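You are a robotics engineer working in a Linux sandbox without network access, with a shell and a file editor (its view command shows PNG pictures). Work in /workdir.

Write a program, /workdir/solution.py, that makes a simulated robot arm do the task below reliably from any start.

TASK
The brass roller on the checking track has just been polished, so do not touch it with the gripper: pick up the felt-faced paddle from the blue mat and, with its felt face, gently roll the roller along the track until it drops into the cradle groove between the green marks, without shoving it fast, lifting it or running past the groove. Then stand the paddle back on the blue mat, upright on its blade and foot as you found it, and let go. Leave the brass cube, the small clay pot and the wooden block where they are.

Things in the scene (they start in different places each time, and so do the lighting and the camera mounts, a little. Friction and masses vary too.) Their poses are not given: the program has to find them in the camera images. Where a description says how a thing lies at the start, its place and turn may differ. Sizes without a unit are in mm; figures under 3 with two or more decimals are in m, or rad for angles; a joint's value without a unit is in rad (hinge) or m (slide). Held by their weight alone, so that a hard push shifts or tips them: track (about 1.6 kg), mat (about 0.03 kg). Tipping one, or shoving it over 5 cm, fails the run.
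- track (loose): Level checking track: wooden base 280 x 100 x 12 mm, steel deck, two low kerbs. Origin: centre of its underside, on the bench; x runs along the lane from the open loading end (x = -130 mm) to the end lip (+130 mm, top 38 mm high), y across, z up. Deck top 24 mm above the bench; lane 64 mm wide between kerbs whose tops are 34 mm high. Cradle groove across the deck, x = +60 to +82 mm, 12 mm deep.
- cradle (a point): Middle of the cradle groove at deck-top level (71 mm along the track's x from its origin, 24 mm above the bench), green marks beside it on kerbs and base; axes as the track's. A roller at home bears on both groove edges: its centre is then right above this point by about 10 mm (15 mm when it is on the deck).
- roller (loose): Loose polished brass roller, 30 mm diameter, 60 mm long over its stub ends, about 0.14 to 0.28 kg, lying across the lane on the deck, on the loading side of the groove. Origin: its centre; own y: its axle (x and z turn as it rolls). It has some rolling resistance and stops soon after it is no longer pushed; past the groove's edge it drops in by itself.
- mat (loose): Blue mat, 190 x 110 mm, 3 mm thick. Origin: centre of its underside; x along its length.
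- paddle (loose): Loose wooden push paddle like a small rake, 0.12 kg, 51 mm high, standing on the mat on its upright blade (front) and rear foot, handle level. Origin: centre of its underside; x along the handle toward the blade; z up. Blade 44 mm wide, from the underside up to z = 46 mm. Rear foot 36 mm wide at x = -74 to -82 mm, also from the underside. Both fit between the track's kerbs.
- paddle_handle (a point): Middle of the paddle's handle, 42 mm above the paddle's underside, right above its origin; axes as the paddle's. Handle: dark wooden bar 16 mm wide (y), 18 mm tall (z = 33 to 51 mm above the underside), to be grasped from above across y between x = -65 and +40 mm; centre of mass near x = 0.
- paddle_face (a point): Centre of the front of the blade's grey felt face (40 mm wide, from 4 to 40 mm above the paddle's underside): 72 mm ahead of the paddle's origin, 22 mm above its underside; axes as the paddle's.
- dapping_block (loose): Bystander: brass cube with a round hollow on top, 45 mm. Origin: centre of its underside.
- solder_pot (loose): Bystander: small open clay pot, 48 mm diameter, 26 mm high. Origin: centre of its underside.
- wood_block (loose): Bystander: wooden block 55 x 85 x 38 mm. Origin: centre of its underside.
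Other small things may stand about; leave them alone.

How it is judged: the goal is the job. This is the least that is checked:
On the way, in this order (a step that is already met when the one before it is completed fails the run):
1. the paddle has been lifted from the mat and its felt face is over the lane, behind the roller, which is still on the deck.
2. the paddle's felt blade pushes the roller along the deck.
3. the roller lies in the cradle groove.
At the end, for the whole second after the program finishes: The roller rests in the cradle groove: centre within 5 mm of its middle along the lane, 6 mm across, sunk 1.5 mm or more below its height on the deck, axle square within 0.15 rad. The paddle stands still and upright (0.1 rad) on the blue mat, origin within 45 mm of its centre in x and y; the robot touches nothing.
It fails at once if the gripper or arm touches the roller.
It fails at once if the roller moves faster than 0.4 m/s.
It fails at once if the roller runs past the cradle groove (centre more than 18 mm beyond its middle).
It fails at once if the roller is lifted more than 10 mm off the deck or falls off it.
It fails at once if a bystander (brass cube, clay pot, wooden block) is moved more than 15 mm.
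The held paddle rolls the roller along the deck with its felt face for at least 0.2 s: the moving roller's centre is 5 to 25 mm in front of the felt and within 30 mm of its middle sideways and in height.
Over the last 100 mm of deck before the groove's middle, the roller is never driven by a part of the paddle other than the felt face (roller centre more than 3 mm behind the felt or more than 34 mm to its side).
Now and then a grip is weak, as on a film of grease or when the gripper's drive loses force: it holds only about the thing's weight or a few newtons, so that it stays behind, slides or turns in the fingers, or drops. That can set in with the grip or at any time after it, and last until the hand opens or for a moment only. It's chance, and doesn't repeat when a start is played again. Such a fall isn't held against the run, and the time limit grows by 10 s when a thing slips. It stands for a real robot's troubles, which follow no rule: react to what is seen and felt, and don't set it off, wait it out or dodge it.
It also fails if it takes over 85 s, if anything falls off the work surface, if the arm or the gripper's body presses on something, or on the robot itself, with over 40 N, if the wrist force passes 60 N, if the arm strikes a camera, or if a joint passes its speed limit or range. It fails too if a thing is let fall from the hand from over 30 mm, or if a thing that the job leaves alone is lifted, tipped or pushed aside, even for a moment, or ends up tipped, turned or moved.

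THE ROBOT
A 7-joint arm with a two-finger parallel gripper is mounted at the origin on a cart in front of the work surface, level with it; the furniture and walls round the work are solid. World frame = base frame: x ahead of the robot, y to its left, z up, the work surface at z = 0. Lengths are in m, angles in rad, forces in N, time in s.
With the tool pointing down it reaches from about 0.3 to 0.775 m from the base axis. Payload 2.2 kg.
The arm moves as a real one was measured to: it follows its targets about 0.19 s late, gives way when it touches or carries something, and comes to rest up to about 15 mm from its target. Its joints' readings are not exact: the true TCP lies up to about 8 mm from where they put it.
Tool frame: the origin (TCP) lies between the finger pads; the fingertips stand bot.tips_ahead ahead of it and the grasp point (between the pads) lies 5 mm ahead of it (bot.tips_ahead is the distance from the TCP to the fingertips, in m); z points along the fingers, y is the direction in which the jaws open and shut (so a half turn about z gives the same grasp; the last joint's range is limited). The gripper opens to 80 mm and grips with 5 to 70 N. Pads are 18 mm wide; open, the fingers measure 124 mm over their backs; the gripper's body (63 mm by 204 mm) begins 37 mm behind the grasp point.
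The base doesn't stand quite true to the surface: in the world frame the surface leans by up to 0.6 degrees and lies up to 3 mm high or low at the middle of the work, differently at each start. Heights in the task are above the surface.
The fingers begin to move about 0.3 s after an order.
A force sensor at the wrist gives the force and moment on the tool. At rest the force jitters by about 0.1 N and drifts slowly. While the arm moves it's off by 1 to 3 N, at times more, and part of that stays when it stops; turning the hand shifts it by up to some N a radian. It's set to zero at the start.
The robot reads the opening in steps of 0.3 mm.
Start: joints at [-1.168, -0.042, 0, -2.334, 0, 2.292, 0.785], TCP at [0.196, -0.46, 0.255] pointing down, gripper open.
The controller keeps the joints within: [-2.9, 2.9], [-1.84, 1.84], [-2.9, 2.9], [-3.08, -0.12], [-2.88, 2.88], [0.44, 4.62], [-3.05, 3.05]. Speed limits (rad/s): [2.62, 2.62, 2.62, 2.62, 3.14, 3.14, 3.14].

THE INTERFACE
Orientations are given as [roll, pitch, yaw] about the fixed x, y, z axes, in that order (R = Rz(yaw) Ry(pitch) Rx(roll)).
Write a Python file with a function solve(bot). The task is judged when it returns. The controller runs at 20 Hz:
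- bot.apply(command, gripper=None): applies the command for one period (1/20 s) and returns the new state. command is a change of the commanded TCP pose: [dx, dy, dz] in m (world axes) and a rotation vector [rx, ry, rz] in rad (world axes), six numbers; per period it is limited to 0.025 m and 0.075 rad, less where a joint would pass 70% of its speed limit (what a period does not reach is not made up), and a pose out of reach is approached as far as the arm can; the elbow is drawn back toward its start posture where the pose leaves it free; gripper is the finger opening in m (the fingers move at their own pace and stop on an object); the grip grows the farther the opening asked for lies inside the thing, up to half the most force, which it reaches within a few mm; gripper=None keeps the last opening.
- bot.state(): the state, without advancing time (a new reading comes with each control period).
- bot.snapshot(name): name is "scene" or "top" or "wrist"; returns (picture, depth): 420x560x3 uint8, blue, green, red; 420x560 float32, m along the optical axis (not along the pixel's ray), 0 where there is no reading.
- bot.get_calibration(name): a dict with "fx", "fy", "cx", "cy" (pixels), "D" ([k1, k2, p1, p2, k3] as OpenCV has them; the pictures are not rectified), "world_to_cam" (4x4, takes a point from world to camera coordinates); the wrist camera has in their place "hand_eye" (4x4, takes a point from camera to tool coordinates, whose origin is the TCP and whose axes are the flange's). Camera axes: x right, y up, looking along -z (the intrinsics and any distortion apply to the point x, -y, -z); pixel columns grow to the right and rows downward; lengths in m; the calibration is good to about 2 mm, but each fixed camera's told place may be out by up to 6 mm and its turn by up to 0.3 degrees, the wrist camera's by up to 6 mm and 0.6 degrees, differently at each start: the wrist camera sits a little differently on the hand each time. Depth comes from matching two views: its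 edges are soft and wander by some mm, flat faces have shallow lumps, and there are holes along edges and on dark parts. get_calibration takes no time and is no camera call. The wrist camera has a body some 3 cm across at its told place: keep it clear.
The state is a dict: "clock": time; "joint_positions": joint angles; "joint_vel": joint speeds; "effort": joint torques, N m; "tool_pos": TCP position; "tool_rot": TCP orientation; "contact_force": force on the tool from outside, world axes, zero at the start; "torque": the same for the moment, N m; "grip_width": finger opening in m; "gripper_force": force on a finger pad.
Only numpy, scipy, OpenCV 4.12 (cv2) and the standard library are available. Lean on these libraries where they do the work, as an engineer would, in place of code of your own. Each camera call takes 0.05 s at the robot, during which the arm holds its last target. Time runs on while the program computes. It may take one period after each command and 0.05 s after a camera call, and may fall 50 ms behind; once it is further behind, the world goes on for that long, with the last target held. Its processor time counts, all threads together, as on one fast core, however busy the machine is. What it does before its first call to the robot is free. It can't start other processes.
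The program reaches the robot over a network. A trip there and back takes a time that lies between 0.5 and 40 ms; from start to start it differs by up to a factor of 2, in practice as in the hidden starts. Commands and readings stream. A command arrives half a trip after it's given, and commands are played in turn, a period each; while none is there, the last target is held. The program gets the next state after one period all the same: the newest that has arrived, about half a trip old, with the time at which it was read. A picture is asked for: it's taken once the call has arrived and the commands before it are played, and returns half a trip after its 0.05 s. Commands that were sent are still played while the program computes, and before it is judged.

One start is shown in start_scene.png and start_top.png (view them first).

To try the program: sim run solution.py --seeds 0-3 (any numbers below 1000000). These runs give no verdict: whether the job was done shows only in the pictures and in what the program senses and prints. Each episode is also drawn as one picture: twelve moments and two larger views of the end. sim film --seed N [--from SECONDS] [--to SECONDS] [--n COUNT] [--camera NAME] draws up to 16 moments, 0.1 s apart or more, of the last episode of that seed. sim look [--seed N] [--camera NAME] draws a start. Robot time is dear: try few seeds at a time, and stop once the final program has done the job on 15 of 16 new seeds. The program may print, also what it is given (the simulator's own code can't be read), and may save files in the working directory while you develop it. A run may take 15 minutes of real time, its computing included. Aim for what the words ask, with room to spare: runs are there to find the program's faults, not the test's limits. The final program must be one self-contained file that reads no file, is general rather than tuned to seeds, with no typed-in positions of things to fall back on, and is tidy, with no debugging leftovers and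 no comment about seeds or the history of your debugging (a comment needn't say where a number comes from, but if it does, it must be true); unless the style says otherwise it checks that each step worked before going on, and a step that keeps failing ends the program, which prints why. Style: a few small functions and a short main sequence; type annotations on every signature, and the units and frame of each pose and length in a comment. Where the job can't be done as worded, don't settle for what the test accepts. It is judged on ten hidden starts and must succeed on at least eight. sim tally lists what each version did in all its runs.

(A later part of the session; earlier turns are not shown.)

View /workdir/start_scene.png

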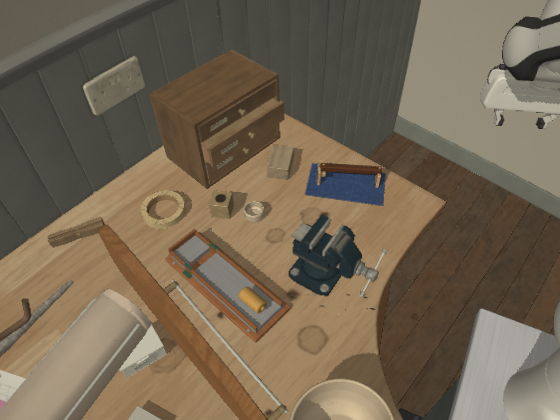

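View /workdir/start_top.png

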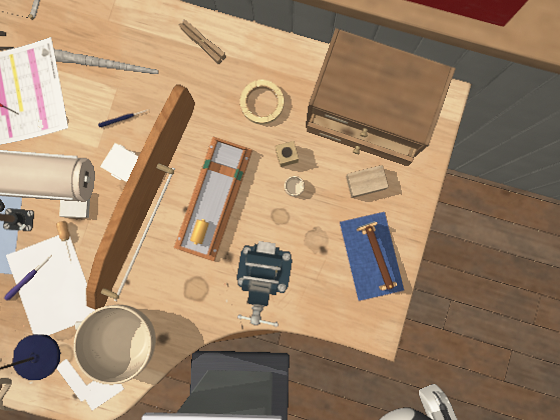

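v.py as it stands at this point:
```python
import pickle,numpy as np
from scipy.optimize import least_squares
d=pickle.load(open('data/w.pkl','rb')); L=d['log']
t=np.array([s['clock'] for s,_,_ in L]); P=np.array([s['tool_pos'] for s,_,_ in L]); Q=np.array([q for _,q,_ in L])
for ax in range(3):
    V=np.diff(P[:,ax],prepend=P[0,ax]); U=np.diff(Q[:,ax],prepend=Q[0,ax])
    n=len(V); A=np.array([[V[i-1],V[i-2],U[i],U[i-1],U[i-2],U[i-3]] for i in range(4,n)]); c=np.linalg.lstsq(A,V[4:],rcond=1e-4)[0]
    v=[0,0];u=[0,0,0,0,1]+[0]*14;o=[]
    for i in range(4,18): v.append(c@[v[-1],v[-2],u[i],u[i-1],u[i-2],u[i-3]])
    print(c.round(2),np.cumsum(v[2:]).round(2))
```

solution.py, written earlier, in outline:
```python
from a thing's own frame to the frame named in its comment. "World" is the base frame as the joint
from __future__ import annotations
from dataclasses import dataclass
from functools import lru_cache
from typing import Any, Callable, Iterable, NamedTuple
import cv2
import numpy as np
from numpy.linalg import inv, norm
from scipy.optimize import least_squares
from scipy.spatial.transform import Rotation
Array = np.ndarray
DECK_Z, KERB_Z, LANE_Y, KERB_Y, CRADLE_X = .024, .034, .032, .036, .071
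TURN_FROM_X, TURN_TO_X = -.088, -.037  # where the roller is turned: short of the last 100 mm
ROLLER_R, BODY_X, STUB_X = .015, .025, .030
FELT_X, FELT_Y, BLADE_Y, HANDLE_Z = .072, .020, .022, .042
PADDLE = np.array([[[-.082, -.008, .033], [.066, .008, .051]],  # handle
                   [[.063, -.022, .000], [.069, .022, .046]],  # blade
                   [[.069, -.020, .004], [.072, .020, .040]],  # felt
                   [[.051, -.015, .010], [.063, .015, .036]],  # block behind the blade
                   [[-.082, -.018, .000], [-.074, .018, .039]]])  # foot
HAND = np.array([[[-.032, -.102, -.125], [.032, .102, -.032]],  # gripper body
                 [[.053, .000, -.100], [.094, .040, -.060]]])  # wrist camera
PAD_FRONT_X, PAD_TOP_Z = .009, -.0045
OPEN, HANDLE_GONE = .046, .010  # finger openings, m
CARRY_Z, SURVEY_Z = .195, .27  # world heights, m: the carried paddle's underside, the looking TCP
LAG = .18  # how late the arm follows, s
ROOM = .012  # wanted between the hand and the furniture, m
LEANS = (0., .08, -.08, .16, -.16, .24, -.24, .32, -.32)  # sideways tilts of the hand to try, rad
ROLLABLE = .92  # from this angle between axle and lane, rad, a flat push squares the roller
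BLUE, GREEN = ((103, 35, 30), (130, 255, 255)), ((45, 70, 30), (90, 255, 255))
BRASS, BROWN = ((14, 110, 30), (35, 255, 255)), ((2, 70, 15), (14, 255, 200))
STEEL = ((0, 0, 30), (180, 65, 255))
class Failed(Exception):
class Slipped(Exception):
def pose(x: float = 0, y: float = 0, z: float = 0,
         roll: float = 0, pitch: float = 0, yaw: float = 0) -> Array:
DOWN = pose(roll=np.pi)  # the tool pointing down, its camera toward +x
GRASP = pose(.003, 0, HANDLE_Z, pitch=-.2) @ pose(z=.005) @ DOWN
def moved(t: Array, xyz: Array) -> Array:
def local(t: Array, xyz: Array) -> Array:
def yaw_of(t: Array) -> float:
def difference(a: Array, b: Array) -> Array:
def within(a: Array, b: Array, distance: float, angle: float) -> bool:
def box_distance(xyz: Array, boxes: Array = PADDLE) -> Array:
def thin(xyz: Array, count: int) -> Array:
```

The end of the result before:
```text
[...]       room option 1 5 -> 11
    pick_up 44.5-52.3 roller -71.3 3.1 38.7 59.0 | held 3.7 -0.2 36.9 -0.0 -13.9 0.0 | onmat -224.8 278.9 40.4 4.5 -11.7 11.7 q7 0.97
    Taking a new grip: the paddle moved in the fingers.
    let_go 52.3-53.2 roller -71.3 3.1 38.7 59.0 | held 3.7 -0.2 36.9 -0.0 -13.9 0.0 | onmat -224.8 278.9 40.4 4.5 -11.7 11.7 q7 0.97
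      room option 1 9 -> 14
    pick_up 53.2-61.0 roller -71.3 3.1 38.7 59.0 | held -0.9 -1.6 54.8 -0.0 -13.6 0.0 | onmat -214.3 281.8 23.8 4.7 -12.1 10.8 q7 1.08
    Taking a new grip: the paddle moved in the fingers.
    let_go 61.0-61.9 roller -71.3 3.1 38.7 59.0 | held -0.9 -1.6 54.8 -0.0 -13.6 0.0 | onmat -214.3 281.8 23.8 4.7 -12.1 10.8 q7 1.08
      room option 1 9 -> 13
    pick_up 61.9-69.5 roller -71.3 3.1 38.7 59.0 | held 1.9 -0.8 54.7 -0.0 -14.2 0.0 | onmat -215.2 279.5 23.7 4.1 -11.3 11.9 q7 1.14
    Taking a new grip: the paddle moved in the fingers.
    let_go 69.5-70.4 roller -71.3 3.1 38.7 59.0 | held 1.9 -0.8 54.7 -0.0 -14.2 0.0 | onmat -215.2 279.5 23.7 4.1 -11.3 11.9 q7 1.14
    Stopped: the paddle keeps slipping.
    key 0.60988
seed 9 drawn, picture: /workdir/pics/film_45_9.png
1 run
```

```bash
cd /workdir; sim film --seed 9 --from 41.5 --to 53 --n 16 --camera wrist; cp pics/$(ls -t pics | head -1) a.png; sim film --seed 9 --from 41.5 --to 70 --n 8 --camera scene;  cp pics/$(ls -t pics | head -1) b.png
```

View /workdir/a.png

View /workdir/b.png

```text
picture: /workdir/pics/part_1_9.png
picture: /workdir/pics/part_2_9.png
```

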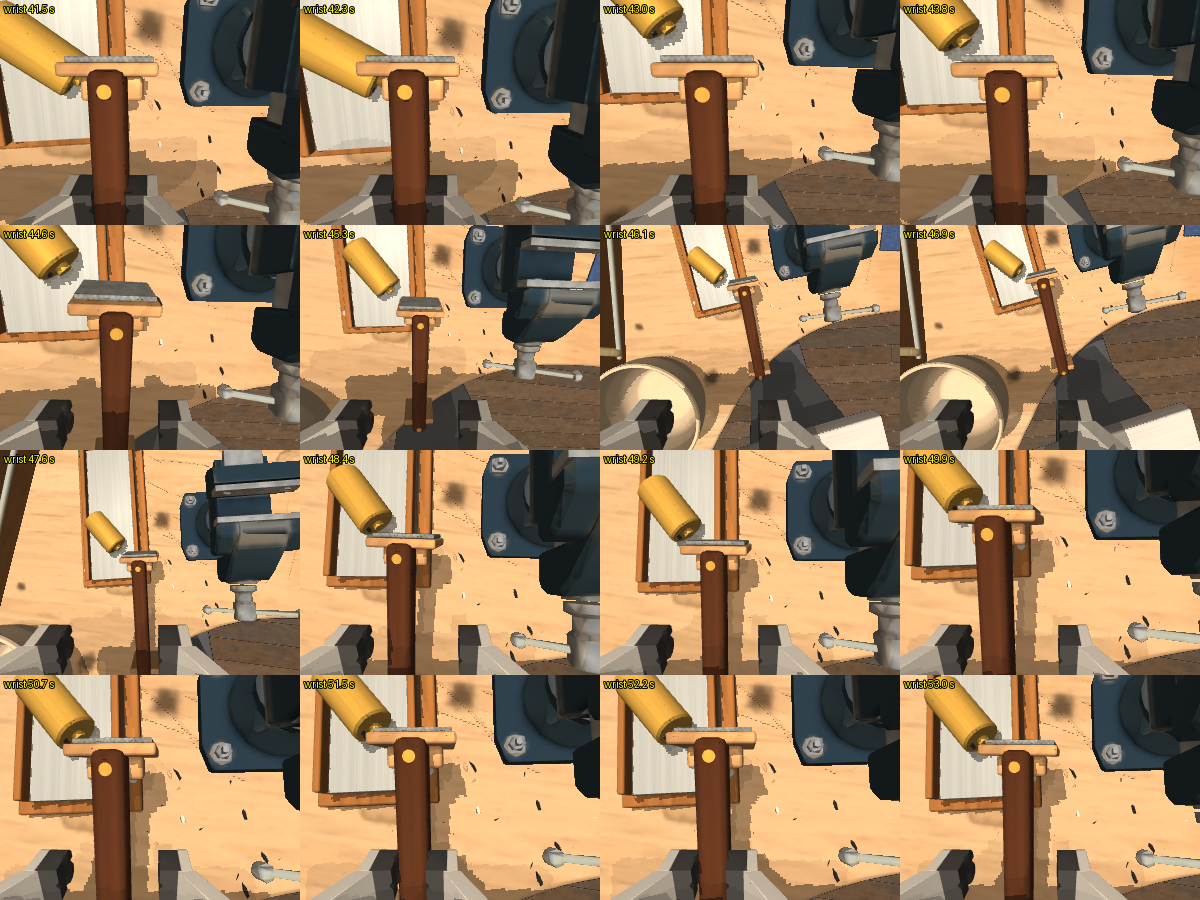

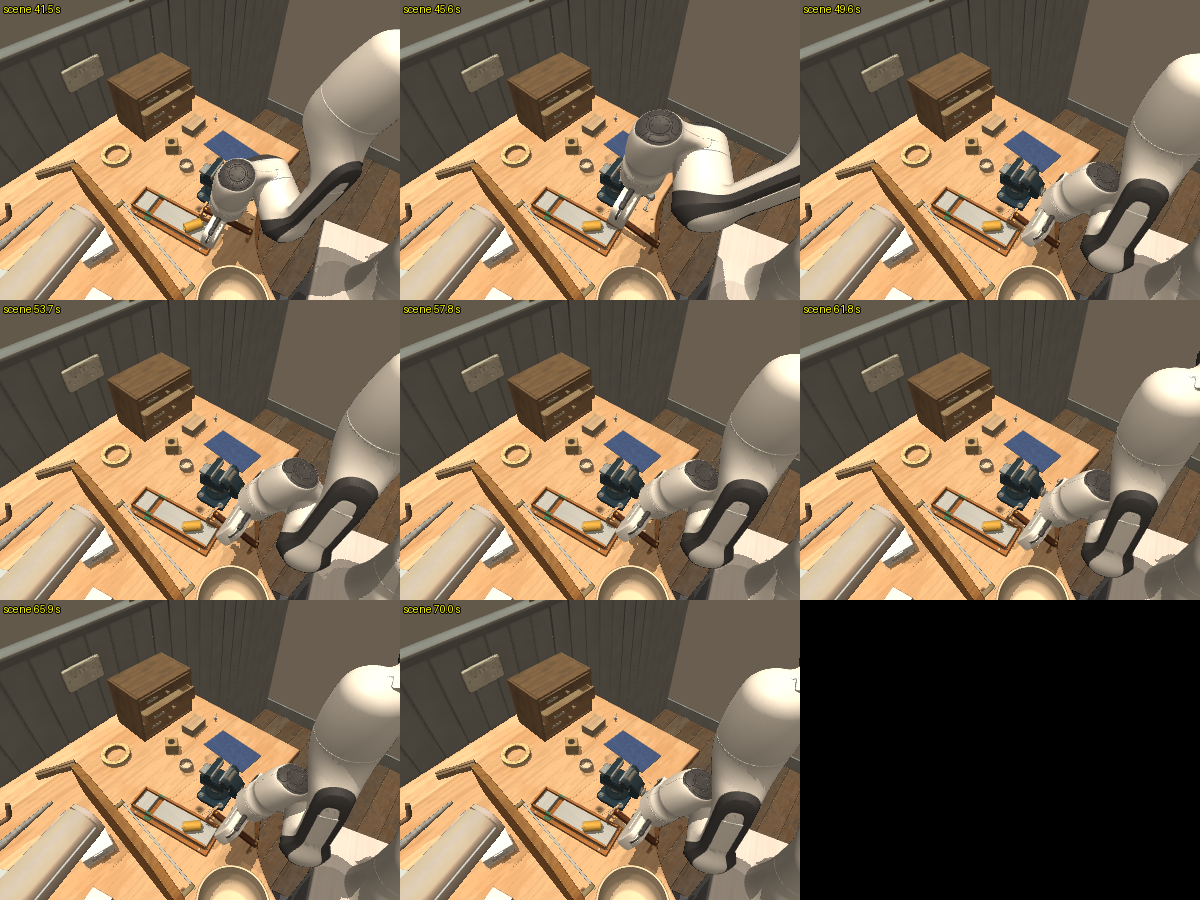

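```bash
cd /workdir; sim film --seed 9 --from 56.5 --to 62.5 --n 16 --camera wrist; cp pics/$(ls -t pics | head -1) a.png; cat > v.py <<'E'
from solution import *
import pickle,glob
def fmt(t): return None if t is None else np.r_[t[:3,3]*1e3, np.degrees(Rotation.from_matrix(t[:3,:3]).as_euler('xyz'))].round(1).tolist()
for f in sorted(glob.glob('data/r0.60988/*'))[-6:]:
    S=pickle.load(open(f,'rb')); c=to_cloud(*S); print(f,'tool',fmt(S[2]@inv(S[1]['hand_eye'])@DOWN),'pad',fmt(find_paddle(c)))
E
python3 v.py
```

View /workdir/a.png

```text
picture: /workdir/pics/part_3_9.png
data/r0.60988/056.pkl tool [374.9, 47.2, 266.5, 0.4, -11.0, -20.5] pad [410.5, 13.9, 23.0, -0.4, -14.4, -6.6]
data/r0.60988/060.pkl tool [406.5, 13.0, 107.8, 6.0, -26.8, -11.1] pad None
data/r0.60988/061.pkl tool [396.9, 21.0, 84.0, 5.1, -25.7, -10.2] pad None
data/r0.60988/062.pkl tool [393.9, 49.8, 268.6, -0.7, -10.4, -20.6] pad [412.9, 11.8, 21.8, -0.1, -14.3, -8.7]
data/r0.60988/063.pkl tool [409.7, 14.0, 105.0, 5.7, -26.8, -10.4] pad None
data/r0.60988/064.pkl tool [399.0, 19.7, 84.6, 4.5, -25.4, -9.0] pad None
```

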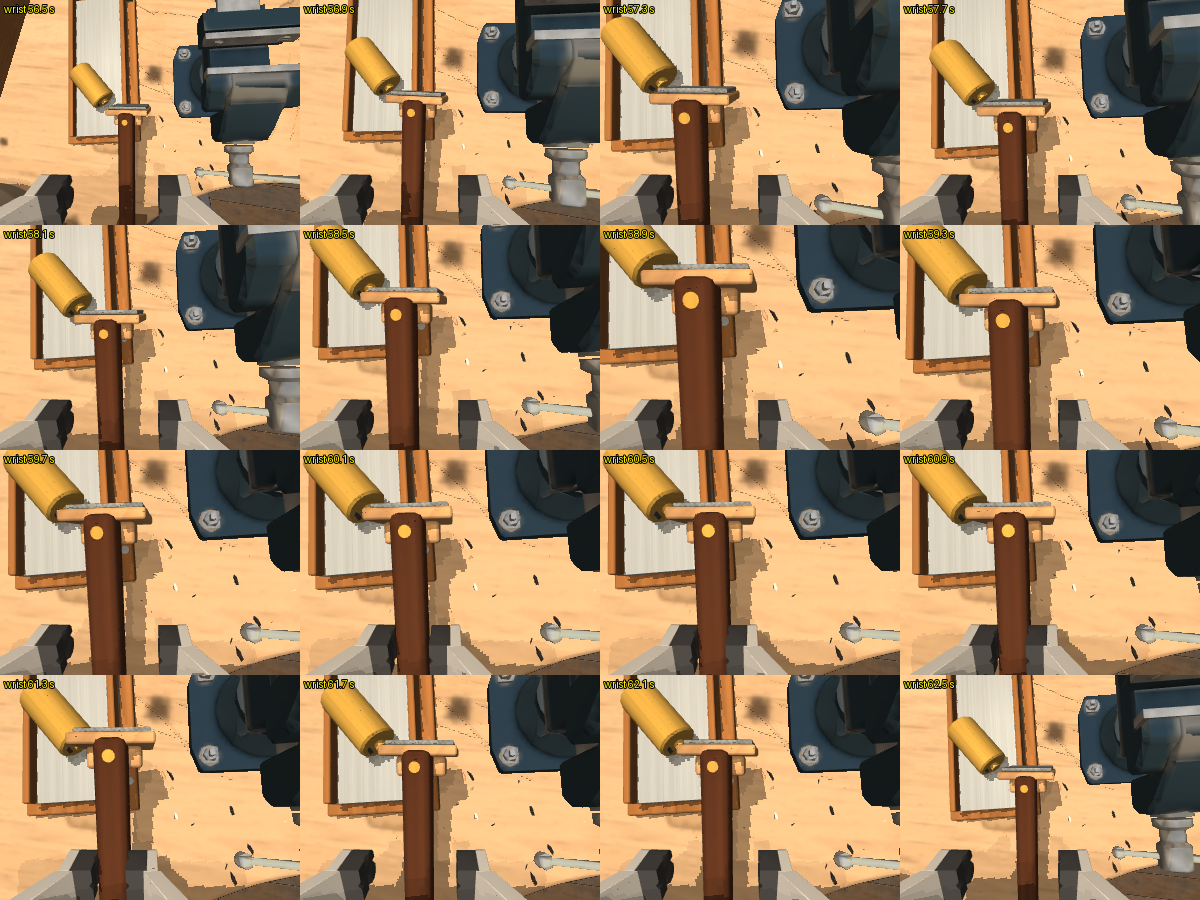

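```bash
cd /workdir; cat > idn.py <<'E'
import numpy as np, pickle
from scipy.spatial.transform import Rotation as Rot
def solve(bot):
    s=bot.state(); log=[]
    cp=s['tool_pos'].copy(); cr=Rot.from_euler('xyz',s['tool_rot'])
    def go(p,e,T,hold):
        nonlocal cp,cr
        p0,r0=cp.copy(),cr; r1=Rot.from_euler('xyz',e)*Rot.from_euler('x',np.pi); dr=(r1*r0.inv()).as_rotvec()
        n=int(T*20)
        for i in range(1,n+1+hold):
            t=min(i/n,1); t=(1-np.cos(np.pi*t))/2
            q=p0+(np.array(p)-p0)*t; r=Rot.from_rotvec(dr*t)*r0
            s=bot.apply(np.r_[q-cp,(r*cr.inv()).as_rotvec()]); cp,cr=q,r
            log.append((s,q,r.as_quat()))
    for c in ([.40,.02,.22],[.64,0,.22]):
        c=np.array(c); e=[0,-.2,-.3]; go(c,e,2,12)
        for d in ([0,0,-.02],[0,0,-.035],[0,0,-.02],[.015,0,-.02],[.03,0,-.02],[.01,0,-.02],[.01,.02,-.02],[.01,0,-.02]):
            go(c+d,e,.2,16)
    pickle.dump(log,open('data/id.pkl','wb'))
E
sim run idn.py --seeds 9 >/dev/null; cat > v.py <<'E'
import pickle,numpy as np
from scipy.spatial.transform import Rotation as Rot
np.set_printoptions(linewidth=200,suppress=True)
L=pickle.load(open('data/id.pkl','rb'))
P=np.array([s['tool_pos'] for s,_,_ in L])*1e3; Q=np.array([q for _,q,_ in L])*1e3
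for b in (52,52+160+52):
    for k in range(8):
        i=b+20*k; d=Q[i+10]-Q[i-1]; a=abs(d).argmax()
        print('xyz'[a],d[a].round(),(P[i:i+20,a]-P[i-1,a]).round(1),'err',(P[i+19]-Q[i+19]).round(1))
E
python3 v.py
```

```text
z -20.0 [  0.    0.1   0.1  -0.1  -1.3  -3.8  -7.4 -11.1 -14.2 -16.5 -18.2 -19.1 -19.7 -19.8 -19.7 -19.5 -19.4 -19.2 -19.  -18.9] err [-0.6 -1.1  1.5]
z -15.0 [  0.1   0.3   0.3   0.1  -0.9  -3.   -5.9  -8.8 -11.3 -13.1 -14.3 -15.1 -15.5 -15.6 -15.5 -15.4 -15.3 -15.2 -15.1 -15. ] err [-0.3 -1.2  1.5]
z 15.0 [0.1 0.2 0.3 0.4 0.8 1.8 3.4 5.  6.3 7.4 8.1 8.5 8.7 8.8 8.9 9.  9.1 9.1 9.2 9.3] err [ 3.6 -0.  -4.2]
x 15.0 [ 0.   0.   0.1  0.3  1.1  2.9  5.   7.   8.4  9.5 10.1 10.4 10.5 10.5 10.5 10.5 10.5 10.5 10.5 10.5] err [-0.9 -0.8 -0.1]
x 15.0 [ 0.   0.   0.1  0.7  2.1  4.6  7.4  9.9 11.9 13.3 14.2 14.7 14.9 15.  15.  15.  15.  15.  15.  15. ] err [-0.9 -0.4 -0.2]
x -20.0 [ -0.   -0.    0.   -0.2  -1.   -2.7  -5.1  -7.4  -9.2 -10.4 -11.2 -11.6 -11.7 -11.8 -11.8 -11.8 -11.8 -11.8 -11.8 -11.8] err [ 7.3  0.4 -3.6]
y 20.0 [ 0.   0.1  0.2  1.   3.1  6.7 11.  14.9 17.8 19.5 20.3 20.4 20.5 20.4 20.5 20.5 20.5 20.4 20.4 20.4] err [ 5.6  0.7 -3.8]
y -20.0 [ -0.1  -0.1  -0.2  -1.1  -3.4  -7.1 -11.1 -14.6 -16.9 -18.1 -18.6 -18.6 -18.7 -18.7 -18.7 -18.6 -18.7 -18.7 -18.7 -18.7] err [ 7.   2.  -3.4]
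z -20.0 [  0.    0.   -0.1  -0.6  -2.4  -5.5  -9.4 -13.3 -16.5 -18.8 -20.1 -20.6 -20.6 -20.4 -20.  -19.8 -19.6 -19.6 -19.5 -19.5] err [-4.6 -0.7  0.8]
z -15.0 [ -0.1  -0.   -0.   -0.3  -1.3  -3.2  -5.9  -8.8 -11.3 -13.3 -14.5 -15.2 -15.3 -15.3 -15.3 -15.3 -15.3 -15.3 -15.3 -15.3] err [-3.7 -0.9  0.6]
z 15.0 [-0.   0.   0.1  0.2  1.1  2.7  4.8  6.9  8.6  9.7 10.4 10.7 10.7 10.8 10.7 10.7 10.7 10.7 10.7 10.7] err [ 1.9 -0.7 -3.7]
x 15.0 [-0.  -0.   0.   0.2  1.1  3.   5.1  7.1  8.5  9.5 10.2 10.5 10.7 10.8 10.8 10.8 10.8 10.8 10.9 10.9] err [-2.2 -0.7  0.8]
x 15.0 [ 0.   0.   0.1  0.6  1.9  4.3  7.   9.5 11.5 12.9 13.8 14.4 14.7 14.8 14.9 15.  15.  15.1 15.1 15.1] err [-2.  -0.7  0.7]
x -20.0 [  0.    0.    0.    0.   -0.5  -2.1  -4.3  -6.5  -8.2  -9.3 -10.  -10.5 -10.7 -10.8 -10.9 -11.  -11.  -11.1 -11.1 -11.1] err [ 6.9 -0.7 -3.2]
y 20.0 [-0.  -0.1  0.   0.9  2.9  6.5 11.  15.3 18.8 21.  22.2 22.4 21.9 21.4 20.8 20.3 20.1 19.9 19.9 19.9] err [ 6.5 -0.8 -3.2]
y -20.0 [ -0.    0.   -0.1  -0.9  -2.9  -6.4 -10.4 -14.2 -17.1 -19.1 -19.9 -20.2 -20.1 -20.1 -20.1 -20.1 -20.2 -20.1 -20.2 -20.1] err [ 6.8 -0.9 -3.1]
```

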